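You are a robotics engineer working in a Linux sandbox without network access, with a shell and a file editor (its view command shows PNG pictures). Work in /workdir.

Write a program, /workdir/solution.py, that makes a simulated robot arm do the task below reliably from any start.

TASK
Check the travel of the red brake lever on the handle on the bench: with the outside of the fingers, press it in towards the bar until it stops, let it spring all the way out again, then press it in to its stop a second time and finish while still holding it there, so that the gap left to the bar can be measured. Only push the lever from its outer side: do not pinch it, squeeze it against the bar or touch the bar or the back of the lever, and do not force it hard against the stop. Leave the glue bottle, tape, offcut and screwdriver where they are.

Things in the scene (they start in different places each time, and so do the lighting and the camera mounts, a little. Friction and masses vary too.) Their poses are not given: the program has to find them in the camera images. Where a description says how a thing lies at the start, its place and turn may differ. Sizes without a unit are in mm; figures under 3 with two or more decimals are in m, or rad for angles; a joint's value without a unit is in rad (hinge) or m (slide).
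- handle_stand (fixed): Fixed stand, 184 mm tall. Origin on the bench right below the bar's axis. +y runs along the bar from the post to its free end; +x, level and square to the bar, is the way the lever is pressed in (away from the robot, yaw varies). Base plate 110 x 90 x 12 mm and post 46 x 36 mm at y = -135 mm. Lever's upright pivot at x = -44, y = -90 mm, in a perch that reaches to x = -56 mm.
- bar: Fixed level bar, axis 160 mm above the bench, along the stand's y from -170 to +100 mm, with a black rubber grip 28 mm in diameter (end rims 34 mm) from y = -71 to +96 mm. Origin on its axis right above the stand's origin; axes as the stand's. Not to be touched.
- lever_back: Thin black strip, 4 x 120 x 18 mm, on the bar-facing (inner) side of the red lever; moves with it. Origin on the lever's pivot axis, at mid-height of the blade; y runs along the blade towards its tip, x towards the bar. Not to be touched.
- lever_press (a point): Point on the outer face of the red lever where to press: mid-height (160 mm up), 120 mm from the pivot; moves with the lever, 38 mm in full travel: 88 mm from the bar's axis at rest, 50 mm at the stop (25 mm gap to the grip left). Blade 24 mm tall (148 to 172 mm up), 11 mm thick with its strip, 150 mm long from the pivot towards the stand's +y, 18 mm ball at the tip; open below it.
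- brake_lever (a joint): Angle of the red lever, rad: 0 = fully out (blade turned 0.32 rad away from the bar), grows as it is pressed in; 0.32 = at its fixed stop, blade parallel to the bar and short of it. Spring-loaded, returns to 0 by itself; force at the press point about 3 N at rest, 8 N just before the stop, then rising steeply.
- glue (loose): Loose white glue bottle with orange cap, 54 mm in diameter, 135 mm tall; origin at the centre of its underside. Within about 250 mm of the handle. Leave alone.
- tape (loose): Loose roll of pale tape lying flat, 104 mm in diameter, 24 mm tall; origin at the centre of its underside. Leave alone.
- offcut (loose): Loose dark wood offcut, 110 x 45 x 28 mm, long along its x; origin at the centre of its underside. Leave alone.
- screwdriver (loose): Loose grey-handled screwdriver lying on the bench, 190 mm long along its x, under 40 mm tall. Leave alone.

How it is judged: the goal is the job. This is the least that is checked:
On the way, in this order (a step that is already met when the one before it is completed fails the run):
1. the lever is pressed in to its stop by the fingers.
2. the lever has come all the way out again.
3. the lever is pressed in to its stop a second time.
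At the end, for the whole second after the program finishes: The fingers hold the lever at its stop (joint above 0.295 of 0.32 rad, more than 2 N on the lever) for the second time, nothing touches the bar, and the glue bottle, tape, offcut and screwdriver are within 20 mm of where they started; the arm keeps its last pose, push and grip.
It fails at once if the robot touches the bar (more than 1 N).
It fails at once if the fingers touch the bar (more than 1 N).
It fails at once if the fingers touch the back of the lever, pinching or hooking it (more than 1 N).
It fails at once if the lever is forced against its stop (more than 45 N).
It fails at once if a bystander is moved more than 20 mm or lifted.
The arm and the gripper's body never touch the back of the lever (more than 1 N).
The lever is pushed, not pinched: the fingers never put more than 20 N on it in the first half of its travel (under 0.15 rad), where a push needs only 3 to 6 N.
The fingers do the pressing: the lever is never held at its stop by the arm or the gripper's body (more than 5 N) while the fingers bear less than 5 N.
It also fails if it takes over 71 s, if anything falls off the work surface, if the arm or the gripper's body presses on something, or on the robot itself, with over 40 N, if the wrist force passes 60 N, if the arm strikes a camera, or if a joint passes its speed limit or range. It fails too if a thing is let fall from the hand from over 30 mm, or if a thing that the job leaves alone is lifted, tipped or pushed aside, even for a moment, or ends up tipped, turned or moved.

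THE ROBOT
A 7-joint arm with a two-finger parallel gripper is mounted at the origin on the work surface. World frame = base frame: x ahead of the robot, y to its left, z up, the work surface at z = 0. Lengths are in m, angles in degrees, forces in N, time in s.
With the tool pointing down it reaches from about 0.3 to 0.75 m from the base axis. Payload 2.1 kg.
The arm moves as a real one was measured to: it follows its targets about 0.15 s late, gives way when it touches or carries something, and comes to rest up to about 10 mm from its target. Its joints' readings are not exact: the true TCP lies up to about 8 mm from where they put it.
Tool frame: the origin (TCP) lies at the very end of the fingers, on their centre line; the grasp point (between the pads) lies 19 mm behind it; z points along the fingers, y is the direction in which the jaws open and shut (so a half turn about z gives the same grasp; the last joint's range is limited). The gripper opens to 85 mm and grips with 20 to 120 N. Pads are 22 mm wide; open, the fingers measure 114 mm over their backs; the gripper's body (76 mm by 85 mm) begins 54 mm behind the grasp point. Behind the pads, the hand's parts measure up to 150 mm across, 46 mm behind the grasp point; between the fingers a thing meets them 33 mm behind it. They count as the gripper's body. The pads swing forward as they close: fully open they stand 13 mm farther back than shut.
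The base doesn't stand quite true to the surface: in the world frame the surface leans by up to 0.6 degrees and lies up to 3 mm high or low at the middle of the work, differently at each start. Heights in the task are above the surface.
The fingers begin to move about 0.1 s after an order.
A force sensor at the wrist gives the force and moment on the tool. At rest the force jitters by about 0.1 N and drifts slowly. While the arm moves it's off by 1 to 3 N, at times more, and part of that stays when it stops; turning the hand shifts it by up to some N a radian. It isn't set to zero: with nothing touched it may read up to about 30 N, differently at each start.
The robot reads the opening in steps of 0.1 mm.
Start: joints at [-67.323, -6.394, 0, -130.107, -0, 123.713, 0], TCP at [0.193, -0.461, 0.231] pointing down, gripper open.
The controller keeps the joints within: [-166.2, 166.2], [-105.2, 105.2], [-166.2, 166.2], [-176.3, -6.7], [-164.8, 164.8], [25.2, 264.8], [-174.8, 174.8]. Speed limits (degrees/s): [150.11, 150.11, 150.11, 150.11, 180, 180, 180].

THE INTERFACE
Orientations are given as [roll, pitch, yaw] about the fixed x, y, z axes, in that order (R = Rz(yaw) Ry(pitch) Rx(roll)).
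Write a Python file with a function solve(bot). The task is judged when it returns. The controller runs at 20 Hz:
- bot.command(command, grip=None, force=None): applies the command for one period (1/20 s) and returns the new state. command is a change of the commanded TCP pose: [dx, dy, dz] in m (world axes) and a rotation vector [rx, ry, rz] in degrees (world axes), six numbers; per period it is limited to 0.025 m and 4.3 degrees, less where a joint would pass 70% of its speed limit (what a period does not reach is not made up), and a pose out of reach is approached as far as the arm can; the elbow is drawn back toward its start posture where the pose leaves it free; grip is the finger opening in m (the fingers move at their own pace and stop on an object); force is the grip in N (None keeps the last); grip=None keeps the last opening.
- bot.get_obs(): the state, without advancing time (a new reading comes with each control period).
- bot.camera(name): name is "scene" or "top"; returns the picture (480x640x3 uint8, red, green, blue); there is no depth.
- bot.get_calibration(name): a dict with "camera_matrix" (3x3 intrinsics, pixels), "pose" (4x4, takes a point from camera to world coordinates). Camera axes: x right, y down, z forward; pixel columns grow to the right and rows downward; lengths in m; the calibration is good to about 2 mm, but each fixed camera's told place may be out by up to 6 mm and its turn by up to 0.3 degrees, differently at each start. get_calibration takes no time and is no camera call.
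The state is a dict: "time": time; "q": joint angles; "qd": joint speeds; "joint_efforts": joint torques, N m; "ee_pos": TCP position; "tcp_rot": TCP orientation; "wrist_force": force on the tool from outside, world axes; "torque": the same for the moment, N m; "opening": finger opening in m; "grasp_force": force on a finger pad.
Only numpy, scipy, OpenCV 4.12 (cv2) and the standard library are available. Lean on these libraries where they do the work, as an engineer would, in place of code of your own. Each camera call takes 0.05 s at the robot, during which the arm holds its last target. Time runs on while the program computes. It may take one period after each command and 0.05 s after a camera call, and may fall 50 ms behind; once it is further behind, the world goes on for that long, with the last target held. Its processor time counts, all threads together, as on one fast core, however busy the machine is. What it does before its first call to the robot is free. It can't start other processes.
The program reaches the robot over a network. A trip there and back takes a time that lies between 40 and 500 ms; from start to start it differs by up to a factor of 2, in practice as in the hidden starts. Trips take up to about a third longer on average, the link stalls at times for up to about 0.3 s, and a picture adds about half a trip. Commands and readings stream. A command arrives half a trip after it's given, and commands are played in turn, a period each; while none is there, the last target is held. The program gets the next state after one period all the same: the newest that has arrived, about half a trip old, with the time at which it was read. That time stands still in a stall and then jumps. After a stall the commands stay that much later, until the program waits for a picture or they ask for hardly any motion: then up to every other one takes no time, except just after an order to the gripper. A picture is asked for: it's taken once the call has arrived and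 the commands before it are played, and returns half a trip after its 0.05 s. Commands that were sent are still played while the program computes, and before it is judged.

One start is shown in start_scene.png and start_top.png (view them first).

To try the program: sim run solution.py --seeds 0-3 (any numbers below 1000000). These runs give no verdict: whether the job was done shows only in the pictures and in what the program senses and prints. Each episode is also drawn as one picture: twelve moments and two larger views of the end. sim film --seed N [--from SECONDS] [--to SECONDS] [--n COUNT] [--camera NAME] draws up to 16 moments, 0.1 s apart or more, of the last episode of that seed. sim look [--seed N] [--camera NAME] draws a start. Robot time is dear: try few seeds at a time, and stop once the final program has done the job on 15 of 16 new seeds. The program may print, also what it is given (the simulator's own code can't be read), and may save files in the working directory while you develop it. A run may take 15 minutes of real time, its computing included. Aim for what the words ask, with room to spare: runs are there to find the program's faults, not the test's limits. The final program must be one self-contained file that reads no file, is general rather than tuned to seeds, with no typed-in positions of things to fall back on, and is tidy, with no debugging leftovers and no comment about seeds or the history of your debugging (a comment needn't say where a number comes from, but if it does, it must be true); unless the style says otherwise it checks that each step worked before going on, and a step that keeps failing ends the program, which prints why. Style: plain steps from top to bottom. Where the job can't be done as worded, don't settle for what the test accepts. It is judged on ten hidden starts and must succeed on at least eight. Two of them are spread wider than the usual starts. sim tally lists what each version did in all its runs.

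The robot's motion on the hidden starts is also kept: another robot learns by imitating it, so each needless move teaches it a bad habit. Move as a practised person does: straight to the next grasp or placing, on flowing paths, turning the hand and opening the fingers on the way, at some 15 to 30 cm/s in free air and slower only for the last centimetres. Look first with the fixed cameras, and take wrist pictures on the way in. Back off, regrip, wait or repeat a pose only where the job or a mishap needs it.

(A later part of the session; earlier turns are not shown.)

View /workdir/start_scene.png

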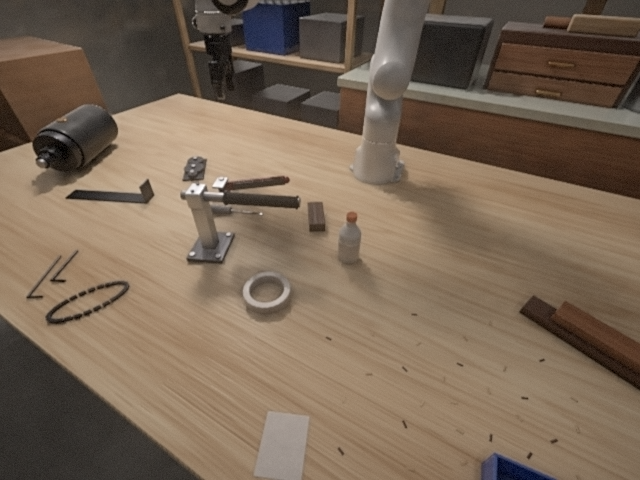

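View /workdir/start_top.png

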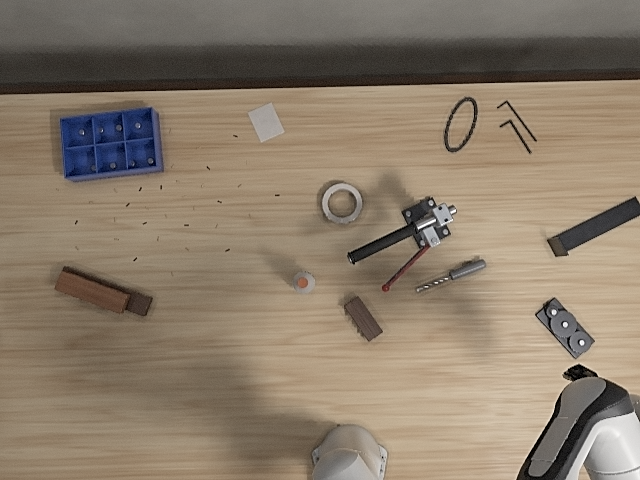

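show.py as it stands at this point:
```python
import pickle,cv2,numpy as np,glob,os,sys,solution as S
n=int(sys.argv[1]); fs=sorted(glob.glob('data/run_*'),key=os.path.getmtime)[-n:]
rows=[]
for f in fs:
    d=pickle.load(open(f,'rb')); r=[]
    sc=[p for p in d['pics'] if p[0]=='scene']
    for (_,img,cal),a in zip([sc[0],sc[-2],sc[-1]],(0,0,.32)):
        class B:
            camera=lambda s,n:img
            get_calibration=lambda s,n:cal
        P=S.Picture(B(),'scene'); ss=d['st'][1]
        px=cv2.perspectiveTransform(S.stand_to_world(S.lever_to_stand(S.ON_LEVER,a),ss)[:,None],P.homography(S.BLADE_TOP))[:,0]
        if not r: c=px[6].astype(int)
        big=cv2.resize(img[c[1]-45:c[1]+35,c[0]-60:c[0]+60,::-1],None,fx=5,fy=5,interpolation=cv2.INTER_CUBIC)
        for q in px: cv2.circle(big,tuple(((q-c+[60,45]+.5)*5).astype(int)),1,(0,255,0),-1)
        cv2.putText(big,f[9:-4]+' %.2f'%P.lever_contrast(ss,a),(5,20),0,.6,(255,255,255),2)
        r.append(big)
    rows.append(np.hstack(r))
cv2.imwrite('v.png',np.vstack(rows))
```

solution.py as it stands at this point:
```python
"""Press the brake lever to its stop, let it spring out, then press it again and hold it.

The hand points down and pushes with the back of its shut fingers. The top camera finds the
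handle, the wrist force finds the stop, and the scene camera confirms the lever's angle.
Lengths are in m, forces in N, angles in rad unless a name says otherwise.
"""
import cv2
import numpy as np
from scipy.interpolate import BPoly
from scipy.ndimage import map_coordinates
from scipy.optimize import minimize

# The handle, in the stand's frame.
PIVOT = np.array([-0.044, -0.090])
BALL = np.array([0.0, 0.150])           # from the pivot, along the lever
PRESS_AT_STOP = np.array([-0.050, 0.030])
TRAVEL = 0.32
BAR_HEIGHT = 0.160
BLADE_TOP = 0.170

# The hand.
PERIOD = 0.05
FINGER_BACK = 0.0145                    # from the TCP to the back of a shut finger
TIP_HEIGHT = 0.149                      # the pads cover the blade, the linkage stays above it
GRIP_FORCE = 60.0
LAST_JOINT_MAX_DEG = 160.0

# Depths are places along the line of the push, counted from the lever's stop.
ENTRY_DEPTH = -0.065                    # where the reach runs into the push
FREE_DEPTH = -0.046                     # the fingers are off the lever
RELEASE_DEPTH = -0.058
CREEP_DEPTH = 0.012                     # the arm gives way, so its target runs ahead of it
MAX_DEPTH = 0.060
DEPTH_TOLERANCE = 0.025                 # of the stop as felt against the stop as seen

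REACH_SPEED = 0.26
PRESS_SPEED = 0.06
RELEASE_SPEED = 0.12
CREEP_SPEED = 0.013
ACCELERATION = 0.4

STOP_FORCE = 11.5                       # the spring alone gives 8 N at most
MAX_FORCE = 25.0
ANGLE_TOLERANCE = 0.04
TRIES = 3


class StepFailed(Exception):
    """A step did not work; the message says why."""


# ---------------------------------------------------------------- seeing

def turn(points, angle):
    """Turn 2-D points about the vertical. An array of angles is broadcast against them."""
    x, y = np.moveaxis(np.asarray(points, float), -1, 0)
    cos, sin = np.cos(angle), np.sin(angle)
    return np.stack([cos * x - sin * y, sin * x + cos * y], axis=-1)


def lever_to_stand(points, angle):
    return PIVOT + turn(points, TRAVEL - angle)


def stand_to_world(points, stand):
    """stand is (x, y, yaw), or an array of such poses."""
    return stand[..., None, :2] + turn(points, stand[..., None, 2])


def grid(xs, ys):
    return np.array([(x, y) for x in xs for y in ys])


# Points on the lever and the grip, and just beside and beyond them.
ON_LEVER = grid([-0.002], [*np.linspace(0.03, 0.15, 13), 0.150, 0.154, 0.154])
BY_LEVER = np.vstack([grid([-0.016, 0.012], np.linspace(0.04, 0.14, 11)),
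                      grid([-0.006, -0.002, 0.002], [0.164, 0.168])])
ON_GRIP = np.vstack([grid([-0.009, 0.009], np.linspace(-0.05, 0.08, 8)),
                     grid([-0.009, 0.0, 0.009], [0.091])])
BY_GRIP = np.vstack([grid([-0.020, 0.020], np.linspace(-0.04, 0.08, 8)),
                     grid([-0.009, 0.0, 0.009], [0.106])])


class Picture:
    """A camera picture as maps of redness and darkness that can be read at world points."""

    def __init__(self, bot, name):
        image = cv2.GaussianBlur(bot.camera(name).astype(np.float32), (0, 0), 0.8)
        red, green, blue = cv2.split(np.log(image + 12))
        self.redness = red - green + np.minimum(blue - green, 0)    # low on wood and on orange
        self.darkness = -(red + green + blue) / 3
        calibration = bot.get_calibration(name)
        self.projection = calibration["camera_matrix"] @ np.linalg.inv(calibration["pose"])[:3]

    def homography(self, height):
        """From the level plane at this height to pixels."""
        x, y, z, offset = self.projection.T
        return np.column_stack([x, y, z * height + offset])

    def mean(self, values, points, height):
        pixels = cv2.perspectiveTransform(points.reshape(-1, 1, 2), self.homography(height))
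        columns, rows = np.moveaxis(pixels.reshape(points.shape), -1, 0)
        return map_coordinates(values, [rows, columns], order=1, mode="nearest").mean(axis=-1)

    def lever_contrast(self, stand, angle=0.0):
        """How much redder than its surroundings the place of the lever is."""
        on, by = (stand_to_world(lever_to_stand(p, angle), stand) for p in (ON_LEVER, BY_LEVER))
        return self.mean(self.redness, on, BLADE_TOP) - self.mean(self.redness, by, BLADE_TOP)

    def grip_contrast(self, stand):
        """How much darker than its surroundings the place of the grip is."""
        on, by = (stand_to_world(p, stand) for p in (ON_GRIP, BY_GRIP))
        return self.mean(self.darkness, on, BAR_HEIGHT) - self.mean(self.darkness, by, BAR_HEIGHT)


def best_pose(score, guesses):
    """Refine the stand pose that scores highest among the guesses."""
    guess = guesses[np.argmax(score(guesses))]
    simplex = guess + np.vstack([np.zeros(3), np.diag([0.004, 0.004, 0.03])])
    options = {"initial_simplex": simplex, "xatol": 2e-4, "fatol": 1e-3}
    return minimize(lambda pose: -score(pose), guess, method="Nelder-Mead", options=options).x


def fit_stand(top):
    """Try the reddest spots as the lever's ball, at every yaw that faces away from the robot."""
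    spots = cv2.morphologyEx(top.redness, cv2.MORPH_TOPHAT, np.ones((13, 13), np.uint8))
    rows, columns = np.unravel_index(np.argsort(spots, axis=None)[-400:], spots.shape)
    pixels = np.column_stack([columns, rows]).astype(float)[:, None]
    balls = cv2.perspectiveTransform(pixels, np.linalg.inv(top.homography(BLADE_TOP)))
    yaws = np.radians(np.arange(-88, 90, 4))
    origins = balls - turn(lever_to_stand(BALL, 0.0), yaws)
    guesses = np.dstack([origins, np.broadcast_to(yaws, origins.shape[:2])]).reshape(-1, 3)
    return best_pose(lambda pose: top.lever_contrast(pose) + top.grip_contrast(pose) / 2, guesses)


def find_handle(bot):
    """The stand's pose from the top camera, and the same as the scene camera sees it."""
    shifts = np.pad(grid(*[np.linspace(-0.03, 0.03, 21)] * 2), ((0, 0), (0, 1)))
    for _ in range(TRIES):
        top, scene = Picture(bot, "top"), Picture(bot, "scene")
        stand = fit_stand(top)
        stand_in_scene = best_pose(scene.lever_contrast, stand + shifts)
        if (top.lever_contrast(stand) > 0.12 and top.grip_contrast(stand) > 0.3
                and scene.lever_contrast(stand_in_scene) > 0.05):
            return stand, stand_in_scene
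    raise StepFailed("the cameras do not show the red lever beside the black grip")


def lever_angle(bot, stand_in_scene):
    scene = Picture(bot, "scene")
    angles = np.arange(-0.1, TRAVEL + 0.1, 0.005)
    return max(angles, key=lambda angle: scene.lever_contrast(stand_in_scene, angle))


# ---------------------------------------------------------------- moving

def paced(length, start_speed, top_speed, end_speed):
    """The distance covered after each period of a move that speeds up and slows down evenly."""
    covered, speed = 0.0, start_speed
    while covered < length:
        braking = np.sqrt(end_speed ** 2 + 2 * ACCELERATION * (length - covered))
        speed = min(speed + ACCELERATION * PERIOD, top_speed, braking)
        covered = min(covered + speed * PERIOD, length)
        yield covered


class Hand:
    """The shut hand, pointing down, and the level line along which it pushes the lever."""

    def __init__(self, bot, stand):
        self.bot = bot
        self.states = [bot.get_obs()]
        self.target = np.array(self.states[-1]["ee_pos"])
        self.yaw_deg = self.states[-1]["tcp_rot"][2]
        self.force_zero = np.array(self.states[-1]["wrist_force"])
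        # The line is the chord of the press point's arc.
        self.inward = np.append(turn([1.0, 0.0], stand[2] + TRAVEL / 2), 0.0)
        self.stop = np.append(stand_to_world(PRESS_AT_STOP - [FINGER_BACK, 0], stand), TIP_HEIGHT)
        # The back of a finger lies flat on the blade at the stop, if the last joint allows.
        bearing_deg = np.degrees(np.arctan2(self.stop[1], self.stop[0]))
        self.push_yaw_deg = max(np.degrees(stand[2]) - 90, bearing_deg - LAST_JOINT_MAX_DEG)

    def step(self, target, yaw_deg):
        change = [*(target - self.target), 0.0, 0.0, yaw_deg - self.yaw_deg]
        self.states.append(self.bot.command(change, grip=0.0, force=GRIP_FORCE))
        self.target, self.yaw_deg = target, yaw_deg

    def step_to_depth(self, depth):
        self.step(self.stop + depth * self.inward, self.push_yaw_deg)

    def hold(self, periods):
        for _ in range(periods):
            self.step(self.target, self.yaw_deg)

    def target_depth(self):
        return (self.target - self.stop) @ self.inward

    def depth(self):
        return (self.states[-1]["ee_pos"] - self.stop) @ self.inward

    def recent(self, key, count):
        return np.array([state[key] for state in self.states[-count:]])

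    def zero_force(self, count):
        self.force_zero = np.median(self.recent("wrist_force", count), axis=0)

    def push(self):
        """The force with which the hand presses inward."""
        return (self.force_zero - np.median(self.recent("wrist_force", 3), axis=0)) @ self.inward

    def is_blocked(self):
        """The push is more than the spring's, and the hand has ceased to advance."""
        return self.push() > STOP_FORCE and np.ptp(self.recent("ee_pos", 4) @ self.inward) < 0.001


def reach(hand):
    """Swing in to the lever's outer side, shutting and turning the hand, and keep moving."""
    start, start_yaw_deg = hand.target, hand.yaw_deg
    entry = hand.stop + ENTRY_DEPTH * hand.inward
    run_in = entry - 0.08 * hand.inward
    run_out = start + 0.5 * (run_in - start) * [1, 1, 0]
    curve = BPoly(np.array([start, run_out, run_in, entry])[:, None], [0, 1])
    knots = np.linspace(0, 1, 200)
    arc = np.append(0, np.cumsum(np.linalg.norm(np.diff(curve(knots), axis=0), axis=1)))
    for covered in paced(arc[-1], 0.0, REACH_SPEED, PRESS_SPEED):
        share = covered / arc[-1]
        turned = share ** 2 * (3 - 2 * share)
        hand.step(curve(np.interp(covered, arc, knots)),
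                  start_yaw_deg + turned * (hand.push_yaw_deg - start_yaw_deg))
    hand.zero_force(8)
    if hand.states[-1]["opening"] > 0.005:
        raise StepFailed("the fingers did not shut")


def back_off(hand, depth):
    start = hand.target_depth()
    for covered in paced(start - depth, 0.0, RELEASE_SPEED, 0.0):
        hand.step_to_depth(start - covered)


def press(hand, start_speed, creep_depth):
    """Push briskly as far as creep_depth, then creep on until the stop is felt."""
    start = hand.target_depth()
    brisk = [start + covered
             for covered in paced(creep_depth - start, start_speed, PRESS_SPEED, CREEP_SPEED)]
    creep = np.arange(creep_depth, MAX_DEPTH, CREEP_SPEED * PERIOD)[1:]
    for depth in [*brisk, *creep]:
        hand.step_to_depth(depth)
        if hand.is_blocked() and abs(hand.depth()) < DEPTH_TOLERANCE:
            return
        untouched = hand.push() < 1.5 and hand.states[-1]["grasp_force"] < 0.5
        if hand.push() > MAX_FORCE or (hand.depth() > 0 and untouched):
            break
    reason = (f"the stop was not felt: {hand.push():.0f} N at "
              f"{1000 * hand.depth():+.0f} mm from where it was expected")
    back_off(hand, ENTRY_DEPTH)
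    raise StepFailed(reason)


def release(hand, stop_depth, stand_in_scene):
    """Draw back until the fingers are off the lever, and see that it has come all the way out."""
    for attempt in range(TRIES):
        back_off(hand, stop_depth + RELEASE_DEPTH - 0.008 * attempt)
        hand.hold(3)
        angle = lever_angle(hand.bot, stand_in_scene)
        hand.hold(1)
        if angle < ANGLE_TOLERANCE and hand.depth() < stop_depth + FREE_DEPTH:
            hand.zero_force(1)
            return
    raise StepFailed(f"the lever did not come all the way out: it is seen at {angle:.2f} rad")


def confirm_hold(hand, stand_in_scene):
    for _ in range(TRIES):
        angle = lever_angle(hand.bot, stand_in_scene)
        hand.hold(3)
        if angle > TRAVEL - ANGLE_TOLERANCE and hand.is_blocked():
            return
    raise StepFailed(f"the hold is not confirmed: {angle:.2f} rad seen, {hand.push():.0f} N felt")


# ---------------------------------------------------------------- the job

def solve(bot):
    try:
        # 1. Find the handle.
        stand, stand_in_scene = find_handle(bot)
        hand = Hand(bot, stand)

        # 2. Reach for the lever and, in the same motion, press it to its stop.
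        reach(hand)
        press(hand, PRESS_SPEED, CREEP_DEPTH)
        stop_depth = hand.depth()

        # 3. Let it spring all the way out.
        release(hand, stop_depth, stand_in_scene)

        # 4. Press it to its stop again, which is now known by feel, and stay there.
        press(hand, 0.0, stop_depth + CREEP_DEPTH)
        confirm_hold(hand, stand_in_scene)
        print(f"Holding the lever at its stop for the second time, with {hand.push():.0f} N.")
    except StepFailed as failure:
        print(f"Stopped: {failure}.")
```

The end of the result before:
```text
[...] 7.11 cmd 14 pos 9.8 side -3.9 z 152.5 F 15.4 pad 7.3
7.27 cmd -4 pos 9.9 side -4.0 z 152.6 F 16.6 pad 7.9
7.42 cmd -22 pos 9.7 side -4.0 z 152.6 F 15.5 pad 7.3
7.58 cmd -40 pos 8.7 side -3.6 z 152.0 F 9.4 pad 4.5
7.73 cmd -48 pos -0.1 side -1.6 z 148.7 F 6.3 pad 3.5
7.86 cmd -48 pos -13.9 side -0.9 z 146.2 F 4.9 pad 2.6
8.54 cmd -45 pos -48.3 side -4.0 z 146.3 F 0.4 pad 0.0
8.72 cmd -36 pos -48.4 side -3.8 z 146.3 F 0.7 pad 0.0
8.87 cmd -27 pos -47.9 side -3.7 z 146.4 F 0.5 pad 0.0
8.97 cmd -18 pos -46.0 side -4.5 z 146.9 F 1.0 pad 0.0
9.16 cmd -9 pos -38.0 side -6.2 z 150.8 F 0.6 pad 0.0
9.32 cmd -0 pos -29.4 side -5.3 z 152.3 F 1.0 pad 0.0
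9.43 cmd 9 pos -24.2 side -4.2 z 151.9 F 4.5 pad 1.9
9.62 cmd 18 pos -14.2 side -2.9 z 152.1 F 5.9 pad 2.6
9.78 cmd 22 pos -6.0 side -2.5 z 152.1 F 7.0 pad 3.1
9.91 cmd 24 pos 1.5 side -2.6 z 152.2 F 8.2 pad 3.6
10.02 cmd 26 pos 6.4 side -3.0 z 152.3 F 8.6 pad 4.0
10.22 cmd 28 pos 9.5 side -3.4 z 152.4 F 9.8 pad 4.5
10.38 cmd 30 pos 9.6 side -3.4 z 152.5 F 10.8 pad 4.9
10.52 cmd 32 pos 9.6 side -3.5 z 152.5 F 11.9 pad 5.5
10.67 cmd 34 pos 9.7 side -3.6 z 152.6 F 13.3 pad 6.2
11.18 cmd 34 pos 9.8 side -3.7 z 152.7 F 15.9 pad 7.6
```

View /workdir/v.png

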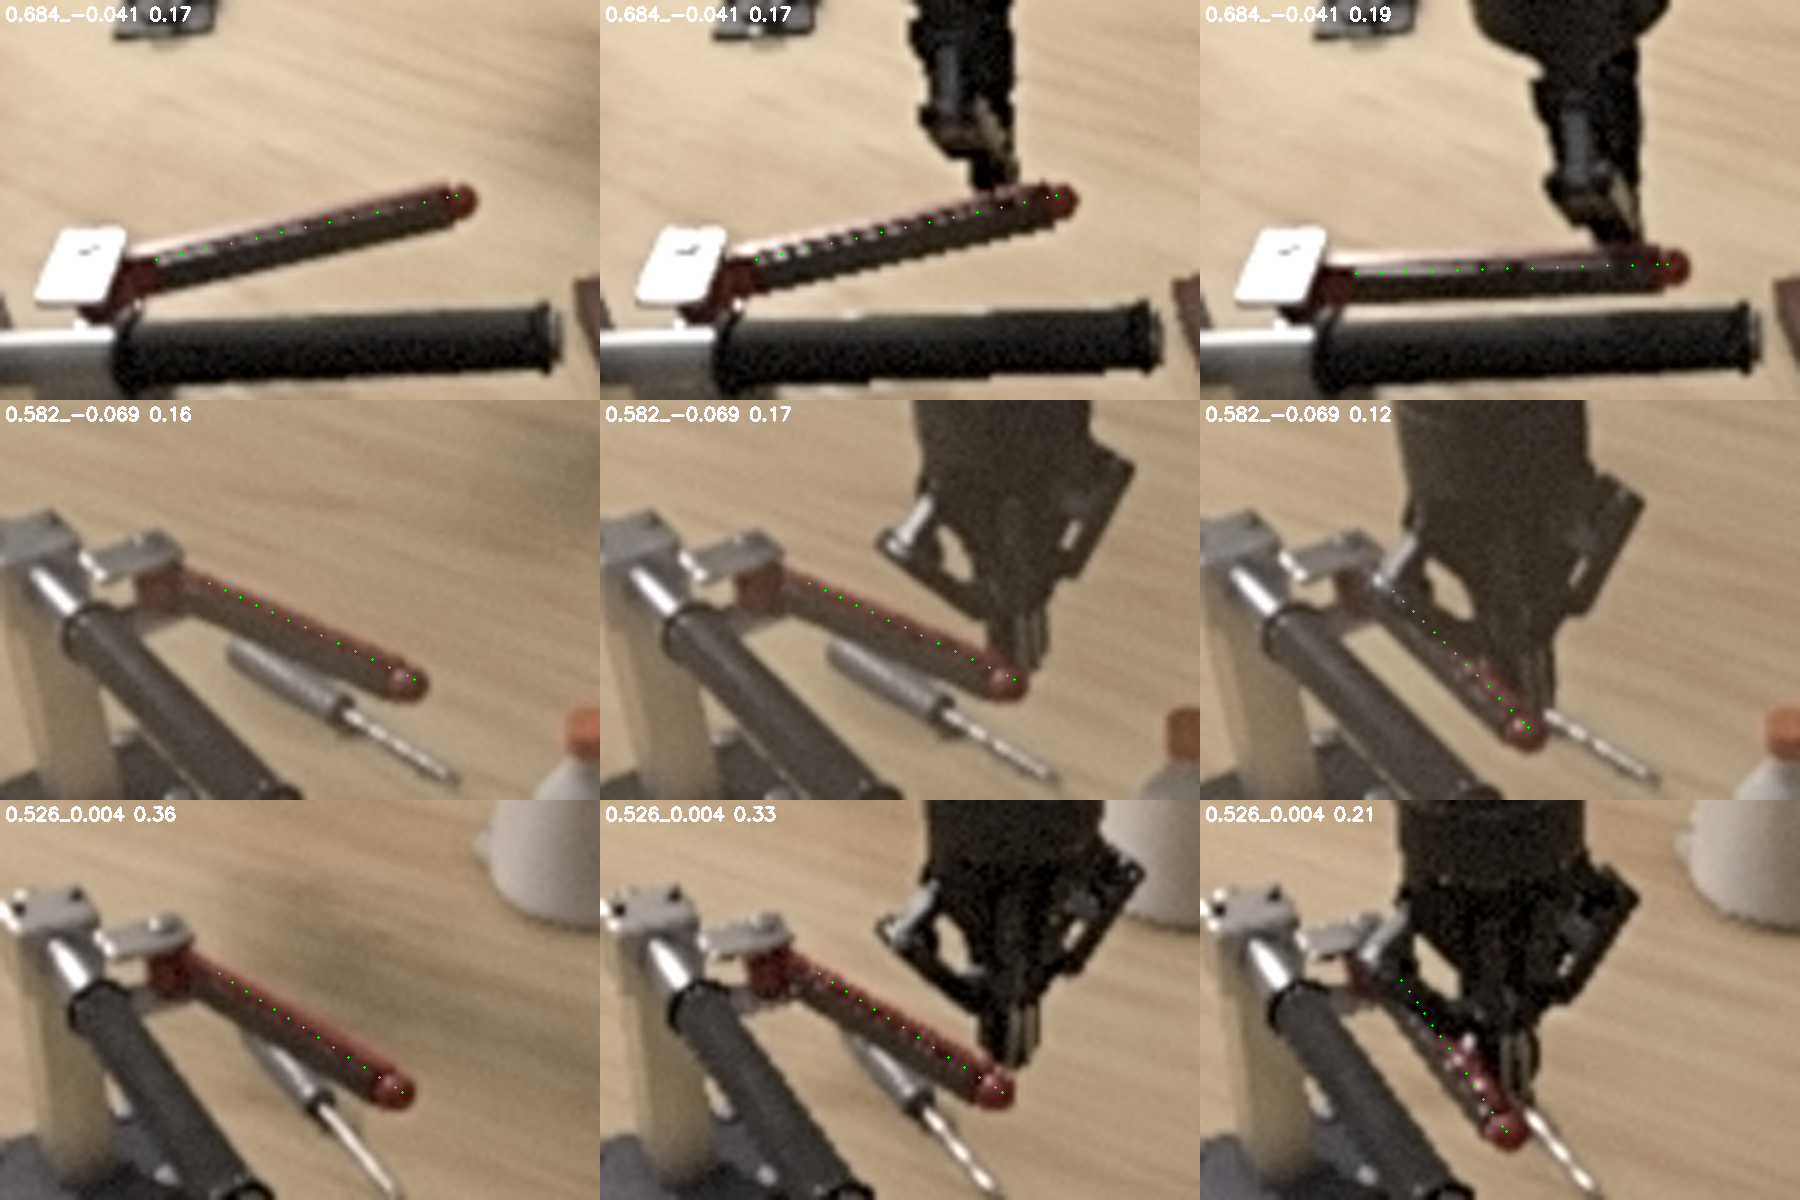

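```bash
cd /workdir; python3 - <<'E'
s=open('solution.py').read()
s=s.replace('''    def lever_contrast(self, stand, angle=0.0):
        """How much redder than its surroundings the place of the lever is."""
        on, by = (stand_to_world(lever_to_stand(p, angle), stand) for p in (ON_LEVER, BY_LEVER))
''','''    def lever_contrast(self, stand, angle=0.0, beyond=0.0):
        """How much redder than its surroundings the lever is, beyond this far from the pivot."""
        on, by = (stand_to_world(lever_to_stand(p[p[:, 1] > beyond], angle), stand)
                  for p in (ON_LEVER, BY_LEVER))
''')
s=s.replace('''def lever_angle(bot, stand_in_scene):
''','''def lever_angle(bot, stand_in_scene):
    """Read from the lever's outer end, as the hand may hide the rest."""
''')
s=s.replace("scene.lever_contrast(stand_in_scene, angle))","scene.lever_contrast(stand_in_scene, angle, 0.095))")
s=s.replace("CREEP_DEPTH = 0.012 ","CREEP_DEPTH = 0.015 ").replace("STOP_FORCE = 11.5                       # the spring alone gives 8 N at most","STOP_FORCE = 12.5                       # the spring's 8 N, and room for the sensor's error")
open('solution.py','w').write(s)
E
cat > ang.py <<'E'
import pickle,numpy as np,glob,os,solution as S
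for f in sorted(glob.glob('data/run_*'),key=os.path.getmtime):
    d=pickle.load(open(f,'rb')); r=[]
    for _,img,cal in [p for p in d['pics'] if p[0]=='scene']:
        class B:
            camera=lambda s,n:img
            get_calibration=lambda s,n:cal
        a=S.lever_angle(B(),d['st'][1]); r+=['%.3f (%.2f)'%(a,S.Picture(B(),'scene').lever_contrast(d['st'][1],a,.095))]
    print(f,'%.2f'%d['st'][0][2],*r)
E
python3 ang.py; cat solution.py tail_dbg.py > dbg.py; sim run dbg.py --seeds 20-24
```

```text
data/run_0.684_-0.041.pkl 0.60 0.000 (0.24) 0.010 (0.23) 0.315 (0.25)
data/run_0.582_-0.069.pkl -0.39 0.000 (0.17) -0.005 (0.19) 0.305 (0.20)
data/run_0.526_0.004.pkl -0.55 0.000 (0.39) 0.000 (0.37) 0.285 (0.40)
seed 20: ran (11.27 s, 0.13 s of it while the program computed)
  peaks (forces smoothed over 0.04 s; joint_speed as a share of its limit): {'wrist_N': 17.18, 'joint_speed': 0.24}
  printed:
    stand [ 0.572 -0.07   0.27 ] scene-top [ 0.005 -0.005 -0.064]
      press t 5.61 first contact [-33.9   4.5 151.1] stop [  6.1   5.4 151.4] cmd 31.3 F 12.7 pad 6.5 q7 69
      angle 0.000 t 7.18
      press t 9.22 first contact [-36.    1.6 152.4] stop [  5.8   3.2 151.7] cmd 30.2 F 12.8 pad 6.6 q7 68
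      angle 0.290 t 9.58
    Holding the lever at its stop for the second time, with 16 N.
      pad end 8.0 max 8.2
seed 21: ran (11.25 s, 0.12 s of it while the program computed)
  peaks (forces smoothed over 0.04 s; joint_speed as a share of its limit): {'wrist_N': 18.6, 'joint_speed': 0.34}
  printed:
    stand [ 0.506 -0.042 -0.478] scene-top [-0.01  -0.008 -0.046]
      press t 5.62 first contact [-39.6  -4.  151.9] stop [  2.9  -2.  152.1] cmd 26.7 F 12.5 pad 7.0 q7 116
      angle 0.000 t 7.04
      press t 9.10 first contact [-39.3  -3.  152.6] stop [  3.   -0.9 152.3] cmd 27.0 F 12.6 pad 6.3 q7 117
      angle 0.295 t 9.54
    Holding the lever at its stop for the second time, with 16 N.
      pad end 8.0 max 8.4
seed 22: ran (12.13 s, 0.13 s of it while the program computed)
  peaks (forces smoothed over 0.04 s; joint_speed as a share of its limit): {'wrist_N': 19.69, 'joint_speed': 0.25}
  printed:
    stand [ 0.591 -0.057  0.116] scene-top [ 0.005  0.006 -0.034]
      press t 6.26 first contact [-35.    3.  151.4] stop [  7.5   4.7 151.3] cmd 37.8 F 13.6 pad 7.4 q7 81
      angle 0.000 t 7.95
      press t 10.09 first contact [-33.2   0.2 152.3] stop [  7.1   1.9 151.6] cmd 32.9 F 12.8 pad 6.8 q7 80
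      angle 0.300 t 10.47
    Holding the lever at its stop for the second time, with 16 N.
      pad end 8.1 max 9.5
seed 23: ran (12.67 s, 0.12 s of it while the program computed)
  peaks (forces smoothed over 0.04 s; joint_speed as a share of its limit): {'wrist_N': 17.47, 'joint_speed': 0.38}
  printed:
    stand [ 0.692  0.121 -0.576] scene-top [-0.005  0.008 -0.036]
      press t 6.66 first contact [-35.6  -4.3 150. ] stop [  0.8  -3.5 151.1] cmd 26.7 F 12.6 pad 6.5 q7 143
      angle 0.000 t 8.29
      press t 10.47 first contact [-35.3  -8.2 151.5] stop [-1.000e-01 -6.900e+00  1.522e+02] cmd 26.2 F 12.8 pad 6.4 q7 140
      angle 0.315 t 10.96
    Holding the lever at its stop for the second time, with 16 N.
      pad end 7.9 max 8.0
seed 24: ran (11.22 s, 0.11 s of it while the program computed)
  peaks (forces smoothed over 0.04 s; joint_speed as a share of its limit): {'wrist_N': 17.08, 'joint_speed': 0.27}
  printed:
    stand [ 0.55  -0.14  -0.013] scene-top [ 0.013 -0.003 -0.058]
      press t 5.68 first contact [-39.4   3.5 151.7] stop [ 10.    2.4 151.4] cmd 34.5 F 12.7 pad 6.5 q7 79
      angle -0.010 t 7.19
      press t 9.24 first contact [-33.7   0.6 152.1] stop [ 10.    2.  152.3] cmd 34.1 F 12.6 pad 6.6 q7 79
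      angle 0.290 t 9.59
    Holding the lever at its stop for the second time, with 15 N.
      pad end 7.9 max 7.9
seed 20 drawn, picture: /workdir/pics/film_11_20.png
seed 21 drawn, picture: /workdir/pics/film_11_21.png
seed 22 drawn, picture: /workdir/pics/film_11_22.png
seed 23 drawn, picture: /workdir/pics/film_11_23.png
seed 24 drawn, picture: /workdir/pics/film_11_24.png
5 run
```

```bash
cd /workdir; cat > ang2.py <<'E'
import pickle,numpy as np,glob,os,solution as S
from scipy.optimize import minimize
for f in sorted(glob.glob('data/run_*'),key=os.path.getmtime):
    d=pickle.load(open(f,'rb')); r=[]; P=[]
    for _,img,cal in [p for p in d['pics'] if p[0]=='scene']:
        class B:
            camera=lambda s,n:img
            get_calibration=lambda s,n:cal
        P.append(S.Picture(B(),'scene'))
    sh=np.pad(S.grid(*[np.linspace(-0.03, 0.03, 41)] * 2), ((0, 0), (0, 1)))+d['st'][0]
    A=np.arange(-.1,.42,.005)
    for b in (0,.095):
        ss=sh[np.argmax(P[0].lever_contrast(sh,0,b))]
        r+=[(ss-d['st'][0])[:2].round(3)]+['%.3f'%max(A,key=lambda a:p.lever_contrast(ss,a,.095)) for p in P]
    print('%.2f'%d['st'][0][2],*r)
d=pickle.load(open(glob.glob('data/run_0.550_-0.14*')[0],'rb'))
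u=d['inward'];f0=d['states'][0]['wrist_force']
for c,o in list(zip(d['cmd'],d['states'][1:]))[50:95]: print('%.2f cmd %.0f pos %.1f side %.1f z %.1f F %.1f pad %.1f'%(o['time'],c*1e3,1e3*(o['ee_pos']-d['stop'])@u,1e3*np.cross(u,o['ee_pos']-d['stop'])[2],1e3*o['ee_pos'][2],(f0-o['wrist_force'])@u,o['grasp_force']),(o['wrist_force']-f0).round(1))
E
python3 ang2.py; python3 show.py 5
```

View /workdir/v.png

```text
0.60 [0.003 0.005] -0.005 0.000 0.305 [0.002 0.005] 0.000 0.005 0.315
-0.39 [0.002 0.003] 0.005 0.000 0.310 [0.003 0.005] 0.000 -0.005 0.310
-0.55 [0.012 0.003] 0.015 0.015 0.310 [0.013 0.003] 0.005 0.005 0.300
-0.48 [-0.008 -0.006] 0.010 -0.005 0.305 [-0.006 -0.006] 0.000 -0.015 0.300
0.27 [ 0.005 -0.002] 0.010 0.010 0.305 [0.006 0.   ] 0.000 0.000 0.305
0.12 [0.006 0.008] 0.005 0.000 0.305 [0.006 0.009] 0.000 0.000 0.300
-0.58 [-0.004  0.008] 0.005 0.005 0.320 [-0.003  0.009] 0.000 0.000 0.320
-0.01 [0.013 0.   ] 0.010 0.005 0.305 [0.015 0.002] 0.000 -0.005 0.305
3.23 cmd -41 pos -70.2 side 4.1 z 151.3 F -0.0 pad 0.0 [-0.   0.4  0.7]
3.29 cmd -38 pos -66.7 side 3.7 z 150.6 F -0.6 pad 0.0 [0.5 0.3 0.2]
3.36 cmd -35 pos -62.9 side 3.2 z 150.4 F -0.1 pad 0.0 [0.1 0.  0.2]
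3.41 cmd -32 pos -59.9 side 3.1 z 150.5 F -0.2 pad 0.0 [0.1 0.5 0.2]
3.46 cmd -29 pos -57.0 side 3.1 z 150.8 F 0.5 pad 0.0 [-0.4 -0.3  0.5]
3.49 cmd -26 pos -54.9 side 3.1 z 151.0 F 0.5 pad 0.0 [-0.5 -0.  -0.1]
3.54 cmd -23 pos -51.9 side 3.2 z 151.3 F 0.5 pad 0.0 [-0.5 -0.2  0. ]
3.60 cmd -20 pos -48.3 side 3.4 z 151.6 F 0.1 pad 0.0 [-0.2  0.1  0.3]
3.65 cmd -17 pos -45.3 side 3.5 z 151.7 F 0.0 pad 0.0 [-0.1  0.4 -0.3]
3.70 cmd -14 pos -42.3 side 3.5 z 151.8 F 0.0 pad 0.0 [-0.2  0.8 -0.2]
3.75 cmd -11 pos -39.4 side 3.5 z 151.7 F 2.6 pad 0.9 [-2.7  0.5  0.5]
3.81 cmd -8 pos -36.8 side 3.1 z 151.3 F 2.5 pad 1.0 [-2.5  0.   1.1]
3.85 cmd -5 pos -35.0 side 2.7 z 151.0 F 2.9 pad 1.0 [-2.9 -0.1  1.1]
3.88 cmd -2 pos -33.5 side 2.3 z 150.8 F 2.7 pad 1.0 [-2.6 -0.7  0.4]
3.95 cmd 1 pos -30.2 side 1.5 z 150.6 F 3.8 pad 1.5 [-4.   1.1  0.8]
4.00 cmd 4 pos -27.2 side 2.0 z 150.5 F 4.0 pad 1.9 [-4.1  0.4  2.1]
4.05 cmd 7 pos -23.9 side 2.4 z 150.7 F 3.4 pad 2.0 [-3.4  0.1 -0.2]
4.10 cmd 10 pos -20.9 side 2.6 z 150.6 F 4.3 pad 2.1 [-4.5  0.8  1.9]
4.16 cmd 13 pos -17.3 side 2.9 z 150.7 F 4.7 pad 2.3 [-4.9  0.6  1.7]
4.21 cmd 15 pos -14.3 side 3.1 z 150.7 F 4.8 pad 2.4 [-5.   0.9  2.1]
4.22 cmd 16 pos -13.4 side 3.1 z 150.7 F 4.8 pad 2.4 [-5.1  1.2  2.5]
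4.28 cmd 16 pos -10.3 side 3.2 z 150.7 F 5.1 pad 2.6 [-5.3  1.2  2.2]
4.35 cmd 17 pos -6.1 side 3.3 z 150.8 F 5.6 pad 2.8 [-5.7  0.8  2.8]
4.41 cmd 18 pos -3.0 side 3.2 z 150.8 F 5.8 pad 3.0 [-6.   0.8  2.3]
4.45 cmd 18 pos -0.9 side 3.1 z 150.9 F 5.5 pad 3.1 [-5.7  0.5  2.4]
4.50 cmd 19 pos 1.6 side 3.0 z 150.9 F 5.7 pad 3.3 [-5.8  0.5  2.8]
4.56 cmd 20 pos 4.1 side 2.8 z 150.9 F 6.4 pad 3.4 [-6.5  0.5  3.9]
4.60 cmd 20 pos 5.4 side 2.7 z 151.0 F 6.7 pad 3.5 [-6.8  0.6  4.1]
4.65 cmd 21 pos 6.4 side 2.7 z 151.0 F 7.1 pad 3.5 [-7.3  1.   4.2]
4.67 cmd 22 pos 6.6 side 2.6 z 151.0 F 6.9 pad 3.5 [-7.1  0.8  4.2]
4.72 cmd 22 pos 7.1 side 2.6 z 151.0 F 7.0 pad 3.6 [-7.2  0.7  4.1]
4.81 cmd 23 pos 7.6 side 2.6 z 151.1 F 7.1 pad 3.6 [-7.2  0.4  3.7]
4.85 cmd 23 pos 7.9 side 2.5 z 151.1 F 7.2 pad 3.6 [-7.3  0.3  3.8]
4.89 cmd 24 pos 8.1 side 2.5 z 151.1 F 7.3 pad 3.6 [-7.4  0.4  3.6]
4.92 cmd 25 pos 8.4 side 2.5 z 151.1 F 7.2 pad 3.7 [-7.3  0.1  3.8]
5.00 cmd 25 pos 9.0 side 2.5 z 151.1 F 7.1 pad 3.7 [-7.2  0.1  4. ]
5.04 cmd 26 pos 9.5 side 2.4 z 151.1 F 7.4 pad 3.7 [-7.5  0.   3.9]
5.08 cmd 27 pos 9.8 side 2.4 z 151.1 F 7.8 pad 4.1 [-7.9  0.1  4.4]
5.15 cmd 27 pos 9.8 side 2.3 z 151.2 F 8.7 pad 4.4 [-8.8 -0.1  4.1]
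5.20 cmd 28 pos 9.8 side 2.4 z 151.2 F 9.0 pad 4.6 [-9.1  0.1  4.5]
5.25 cmd 29 pos 9.9 side 2.3 z 151.2 F 9.6 pad 4.9 [-9.7  0.1  4.7]
5.30 cmd 29 pos 9.9 side 2.4 z 151.2 F 9.8 pad 5.0 [-9.9 -0.   4.5]
5.35 cmd 30 pos 9.9 side 2.4 z 151.3 F 10.0 pad 5.2 [-10.1  -0.1   4.8]
5.40 cmd 31 pos 9.9 side 2.3 z 151.3 F 10.6 pad 5.4 [-10.6  -0.5   4.9]
5.44 cmd 31 pos 9.9 side 2.4 z 151.3 F 11.0 pad 5.6 [-11.   -0.2   5. ]
```

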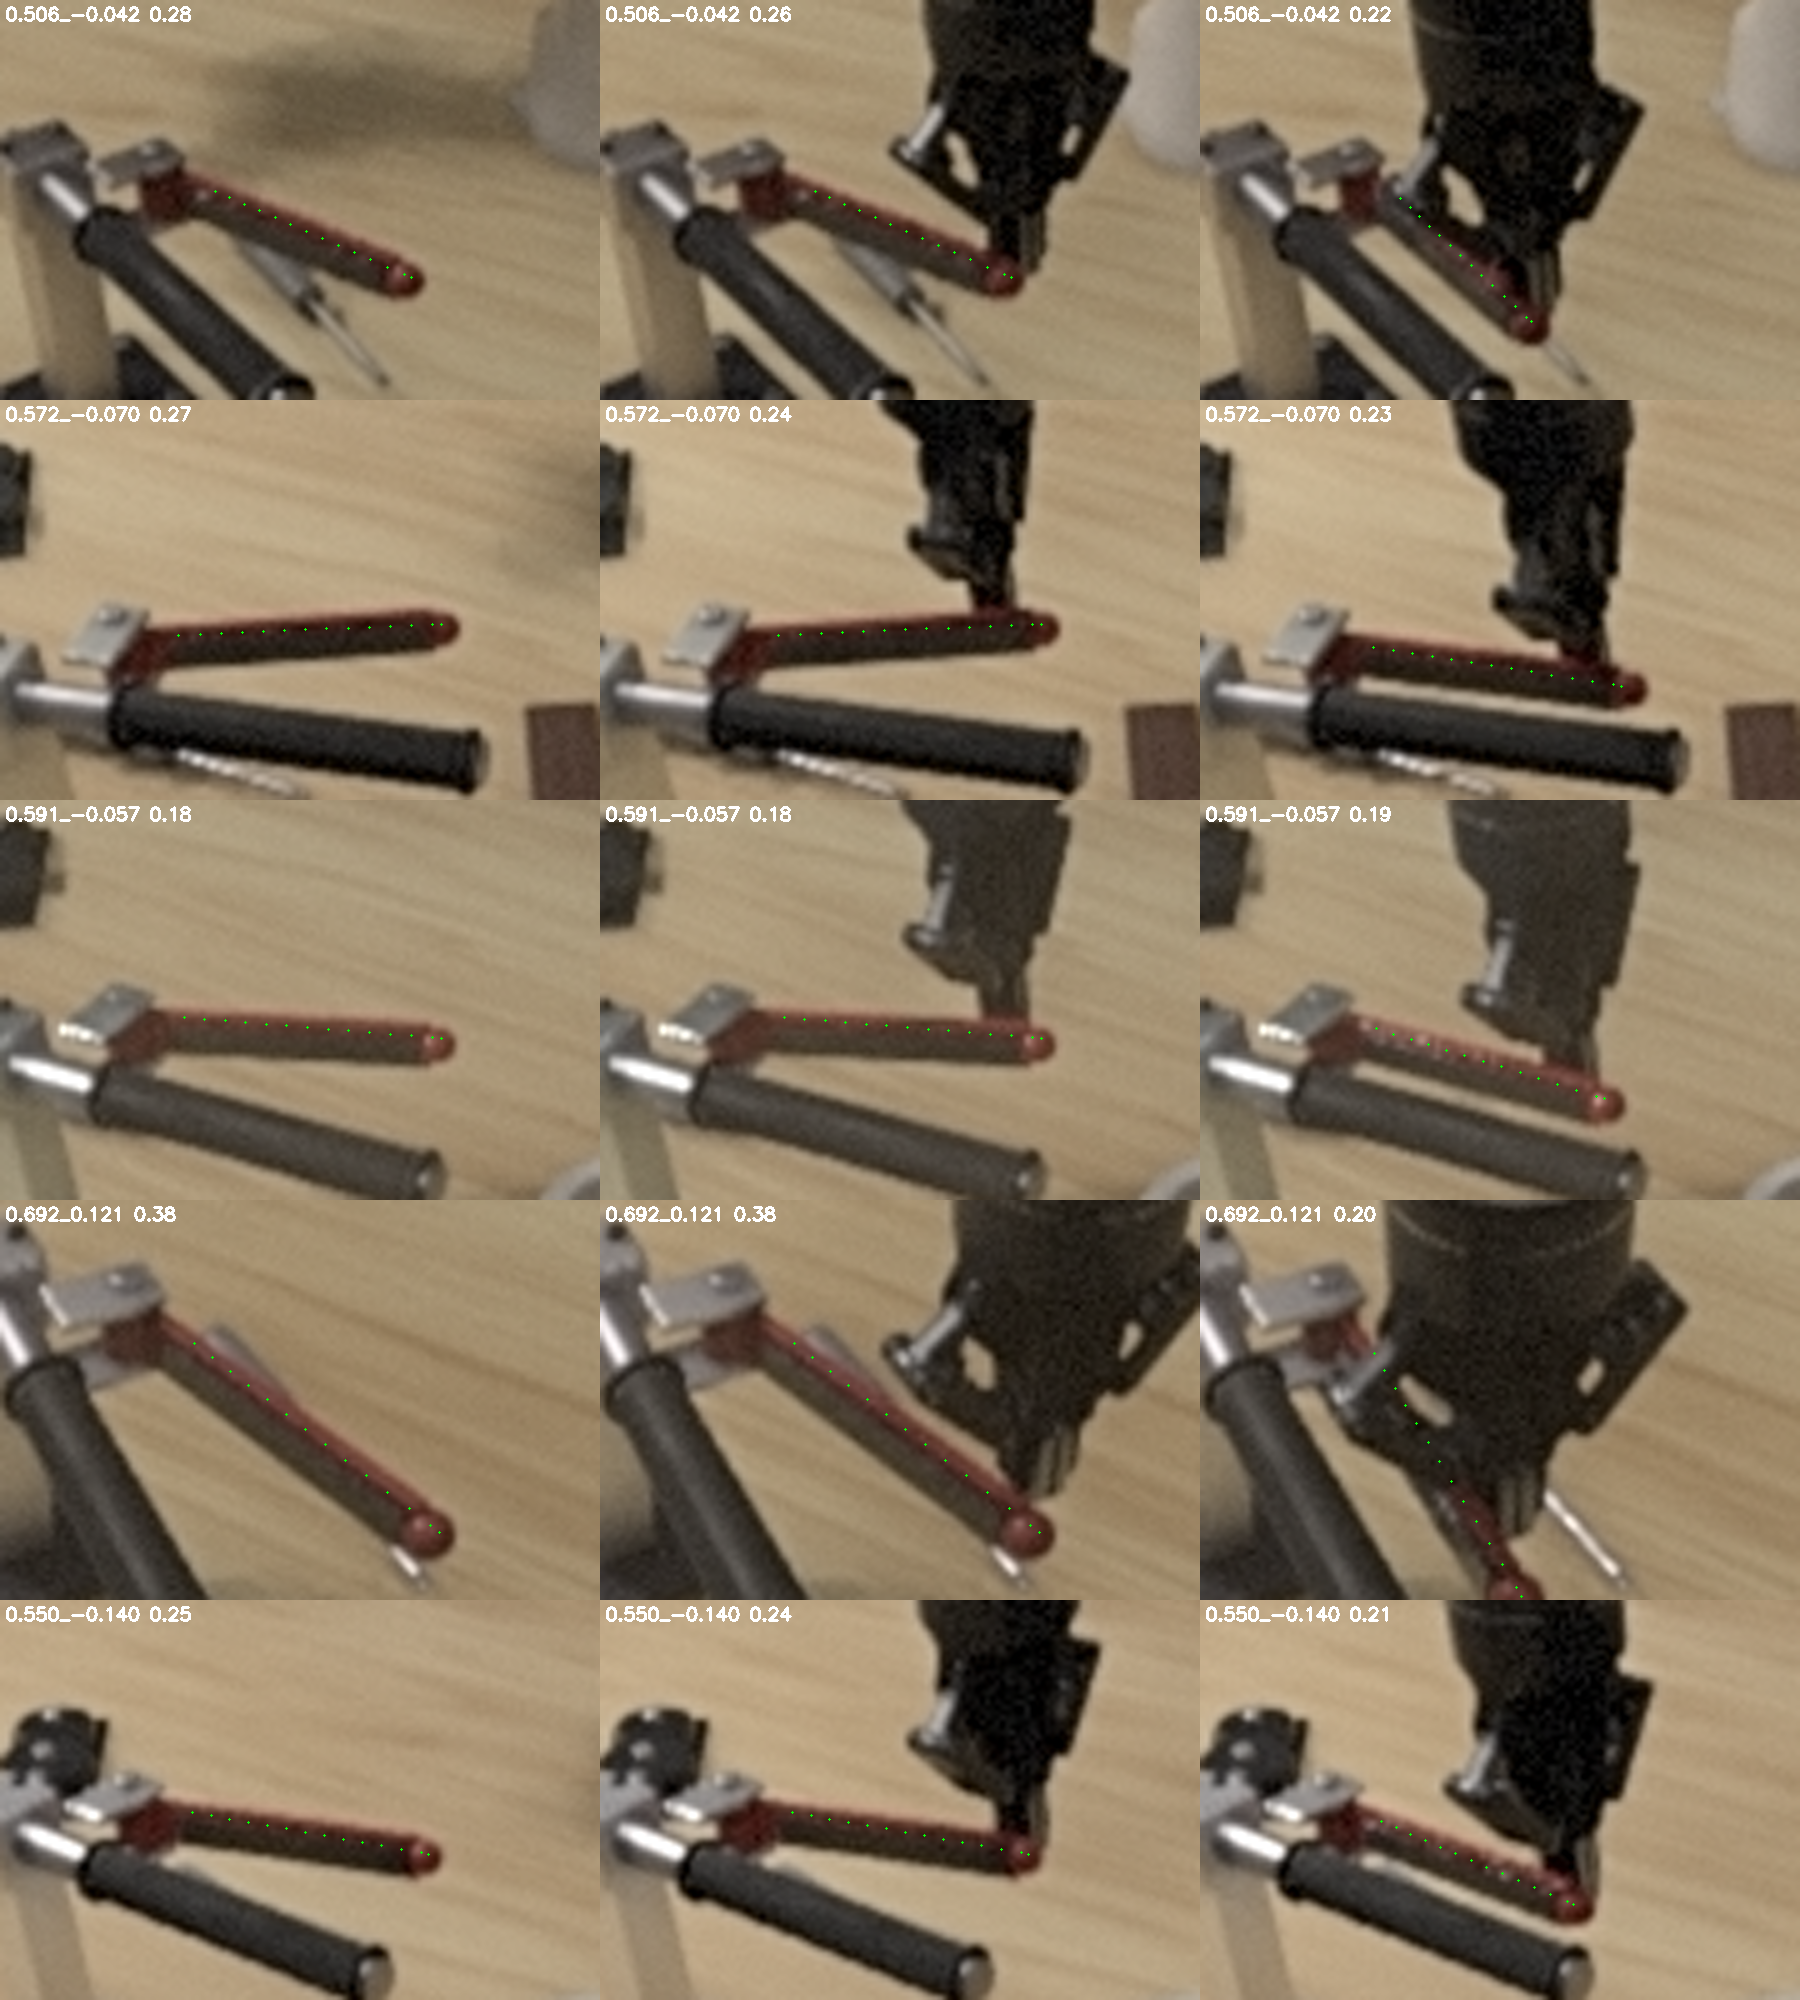

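```bash
cd /workdir; cat > fz.py <<'E'
import pickle,numpy as np,glob,os,sys
for f in sorted(glob.glob('data/run_*'),key=os.path.getmtime)[-int(sys.argv[1]):]:
    d=pickle.load(open(f,'rb')); u=d['inward']; S=d['states']
    i=next(k for k,o in enumerate(S) if o['grasp_force']>.3)
    f0=np.median([o['wrist_force'] for o in S[i-5:i]],0)
    F=np.array([o['wrist_force']-f0 for o in S[i:]]); j=np.argmax(-F[:len(F)//2]@u)
    g=lambda F:np.round([-F@u,np.cross(u,F)[2],F[2]],1)
    print(f,g(F[j]),g(F[-1]),'pad',round(S[-1]['grasp_force'],1),'tilt',np.round(S[-1]['tcp_rot'][:2],1))
E
python3 fz.py 8; sim film --seed 24 --from 3 --to 7.5 --n 12 --camera scene
```

```text
data/run_0.684_-0.041.pkl [13.   3.5  4. ] [13.2  3.7  3.7] pad 7.1 tilt [178.2   0.3]
data/run_0.582_-0.069.pkl [16.3  1.1  7.2] [14.3 -1.3  7.2] pad 7.2 tilt [178.3  -0.6]
data/run_0.526_0.004.pkl [16.5 -2.   8.6] [15.5 -2.5  8.2] pad 7.6 tilt [178.1  -0.5]
data/run_0.506_-0.042.pkl [16.8 -0.6  8.7] [16.1 -0.8  8.6] pad 8.0 tilt [178.   0.]
data/run_0.572_-0.070.pkl [16.1  3.3  6.3] [15.7  2.1  6.6] pad 8.0 tilt [178.4   0.4]
data/run_0.591_-0.057.pkl [18.8  2.3  7. ] [16.   1.4  6.6] pad 8.1 tilt [1.779e+02 1.000e-01]
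data/run_0.692_0.121.pkl [15.9 -1.   4.4] [16.  -3.2  5.4] pad 7.9 tilt [177.9  -1.4]
data/run_0.550_-0.140.pkl [15.3  1.1  6.4] [15.1  1.6  7.8] pad 7.9 tilt [178.3   0.2]
picture: /workdir/pics/part_0_24.png
```

```bash
cd /workdir; python3 - <<'E'
s=open('solution.py').read()
a=s.index('def best_pose'); b=s.index('def lever_angle')
s=s[:a]+'''def fit_stand(top):
    """Try the reddest spots as the lever's ball, at every yaw that faces away from the robot."""
    def mismatch(stand):
        return -top.lever_contrast(stand) - top.grip_contrast(stand) / 2

    spots = cv2.morphologyEx(top.redness, cv2.MORPH_TOPHAT, np.ones((13, 13), np.uint8))
    rows, columns = np.unravel_index(np.argsort(spots, axis=None)[-400:], spots.shape)
    pixels = np.column_stack([columns, rows]).astype(float)[:, None]
    balls = cv2.perspectiveTransform(pixels, np.linalg.inv(top.homography(BLADE_TOP)))
    yaws = np.radians(np.arange(-88, 90, 4))
    origins = balls - turn(lever_to_stand(BALL, 0.0), yaws)
    guesses = np.dstack([origins, np.broadcast_to(yaws, origins.shape[:2])]).reshape(-1, 3)
    guess = guesses[np.argmin(mismatch(guesses))]
    simplex = guess + np.vstack([np.zeros(3), np.diag([0.004, 0.004, 0.03])])
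    options = {"initial_simplex": simplex, "xatol": 2e-4, "fatol": 1e-3}
    return minimize(mismatch, guess, method="Nelder-Mead", options=options).x


def shift_stand(scene, stand):
    """Slide the pose until it fits the scene picture, whose calibration errs differently."""
    steps = np.linspace(-0.03, 0.03, 61)
    guesses = stand + np.pad(grid(steps, steps), ((0, 0), (0, 1)))
    return guesses[np.argmax(scene.lever_contrast(guesses))]


def find_handle(bot):
    """The stand's pose as the mean of both cameras, and as the scene camera alone sees it."""
    for _ in range(TRIES):
        top, scene = Picture(bot, "top"), Picture(bot, "scene")
        stand_in_top = fit_stand(top)
        stand_in_scene = shift_stand(scene, stand_in_top)
        if (top.lever_contrast(stand_in_top) > 0.12 and top.grip_contrast(stand_in_top) > 0.3
                and scene.lever_contrast(stand_in_scene) > 0.05):
            return (stand_in_top + stand_in_scene) / 2, stand_in_scene
    raise StepFailed("the cameras do not show the red lever beside the black grip")


'''+s[b:]
s=s.replace("PRESS_AT_STOP = np.array([-0.050, 0.030])","PRESS_AT_STOP = np.array([-0.050, 0.026])   # the finger covers the press point, short of the ball")
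s=s.replace("TIP_HEIGHT = 0.149","TIP_HEIGHT = 0.146")
s=s.replace('''            hand.zero_force(1)
            return
''','''            hand.zero_force(1)
            return angle
''').replace('''and hand.is_blocked():
            return
    raise StepFailed(f"the hold''','''and hand.is_blocked():
            return angle
    raise StepFailed(f"the hold''')
a=s.index('        stop_depth = hand.depth()\n'); 
s=s[:a]+'''        stop_depth = hand.depth()
        print(f"Pressed to the stop, felt {1000 * stop_depth:+.0f} mm from where it was expected.")

        # 3. Let it spring all the way out.
        angle = release(hand, stop_depth, stand_in_scene)
        print(f"Released: the lever is seen at {angle:.2f} rad.")

        # 4. Press it to its stop again, which is now known by feel, and stay there.
        press(hand, 0.0, stop_depth + CREEP_DEPTH)
        angle = confirm_hold(hand, stand_in_scene)
        print(f"Holding it at the stop with {hand.push():.0f} N: it is seen at {angle:.2f} rad.")
    except StepFailed as failure:
        print(f"Stopped: {failure}.")
'''
open('solution.py','w').write(s)
E
python3 - <<'E'
import re,os
os.chdir('/workdir')
E
cat > stress.py <<'E'
import pickle,numpy as np,glob,os,cv2,solution as S
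rng=np.random.default_rng(0)
for f in sorted(glob.glob('data/run_*'),key=os.path.getmtime):
    d=pickle.load(open(f,'rb')); res=[]
    for k in range(7):
        gain=np.ones(3) if k==0 else rng.uniform(.85,1.15,3)*rng.choice([.45,.7,1.35])
        sat=1 if k==0 else rng.uniform(.6,1.3)
        def mod(i):
            i=i.astype(float); m=i.mean(2,keepdims=True)
            return np.clip((m+(i-m)*sat)*gain+rng.normal(0,3*(k>0),i.shape),0,255).astype(np.uint8)
        class B:
            def __init__(s,p): s.p={n:(mod(i),c) for n,i,c in p}
            camera=lambda s,n:s.p[n][0]
            get_calibration=lambda s,n:s.p[n][1]
        st,ss=S.find_handle(B(d['pics'][:2]))
        res.append([*st,*[S.lever_angle(B([p]),ss) for p in d['pics'][-2:]]])
    res=np.array(res); print(res[0].round(3),'dev',np.abs(res-res[0]).max(0).round(3))
E
python3 stress.py; cat solution.py tail_dbg.py > dbg.py; sim run dbg.py --seeds 30-32
```

```text
[ 0.685 -0.039  0.596  0.005  0.31 ] dev [0.002 0.002 0.011 0.035 0.025]
[ 0.583 -0.066 -0.39   0.005  0.315] dev [0.001 0.006 0.005 0.035 0.06 ]
[ 0.532  0.006 -0.553  0.015  0.31 ] dev [0.001 0.001 0.007 0.01  0.01 ]
[ 0.502 -0.045 -0.478  0.     0.305] dev [0.001 0.004 0.008 0.03  0.03 ]
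[ 0.574 -0.071  0.27   0.015  0.315] dev [0.001 0.001 0.004 0.035 0.035]
[ 0.593 -0.053  0.116  0.005  0.31 ] dev [0.001 0.002 0.008 0.035 0.02 ]
[ 0.69   0.126 -0.576  0.01   0.33 ] dev [0.001 0.001 0.006 0.01  0.015]
[ 0.557 -0.14  -0.013  0.     0.3  ] dev [0.002 0.002 0.014 0.05  0.045]
seed 30: ran (11.69 s, 0.13 s of it while the program computed)
  peaks (forces smoothed over 0.04 s; joint_speed as a share of its limit): {'wrist_N': 18.44, 'joint_speed': 0.31}
  printed:
    stand [ 0.682 -0.053 -0.234] scene-top [0.005 0.005 0.   ]
      press t 6.19 first contact [-33.5   1.7 147.6] stop [  5.9   1.8 148.8] cmd 33.2 F 12.6 pad 6.8 q7 106
    Pressed to the stop, felt +6 mm from where it was expected.
      angle 0.000 t 7.77
    Released: the lever is seen at 0.00 rad.
      press t 9.82 first contact [-34.7  -3.6 149.4] stop [  5.   -2.5 149.8] cmd 30.0 F 12.9 pad 6.6 q7 104
      angle 0.325 t 10.10
    Holding it at the stop with 15 N: it is seen at 0.33 rad.
      pad end 7.6 max 8.5
seed 31: ran (11.77 s, 0.09 s of it while the program computed)
  peaks (forces smoothed over 0.04 s; joint_speed as a share of its limit): {'wrist_N': 18.61, 'joint_speed': 0.23}
  printed:
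    stand [ 0.675 -0.015  0.224] scene-top [-0.005 -0.004  0.   ]
      press t 5.72 first contact [-37.1   3.6 147.7] stop [  2.4   5.1 149.2] cmd 29.3 F 12.9 pad 7.1 q7 80
    Pressed to the stop, felt +2 mm from where it was expected.
      angle 0.010 t 7.16
    Released: the lever is seen at 0.01 rad.
      press t 9.57 first contact [-36.7   0.7 149.1] stop [  1.9   1.9 149.3] cmd 31.1 F 12.9 pad 6.8 q7 78
      angle 0.320 t 10.11
    Holding it at the stop with 17 N: it is seen at 0.32 rad.
      pad end 8.9 max 8.9
seed 32: ran (12.14 s, 0.13 s of it while the program computed)
  peaks (forces smoothed over 0.04 s; joint_speed as a share of its limit): {'wrist_N': 17.78, 'joint_speed': 0.21}
  printed:
    stand [0.577 0.092 0.362] scene-top [ 0.    -0.007  0.   ]
      press t 6.17 first contact [-34.3   2.7 148.3] stop [  5.5   3.6 148.7] cmd 31.9 F 12.8 pad 7.1 q7 81
    Pressed to the stop, felt +6 mm from where it was expected.
      angle 0.000 t 7.79
    Released: the lever is seen at 0.00 rad.
      press t 9.95 first contact [-35.6   0.  148.6] stop [  5.2   1.7 148.7] cmd 30.9 F 12.5 pad 6.5 q7 80
      angle 0.315 t 10.37
    Holding it at the stop with 16 N: it is seen at 0.32 rad.
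      pad end 8.3 max 8.5
seed 30 drawn, picture: /workdir/pics/film_14_30.png
seed 31 drawn, picture: /workdir/pics/film_14_31.png
seed 32 drawn, picture: /workdir/pics/film_14_32.png
3 run
```

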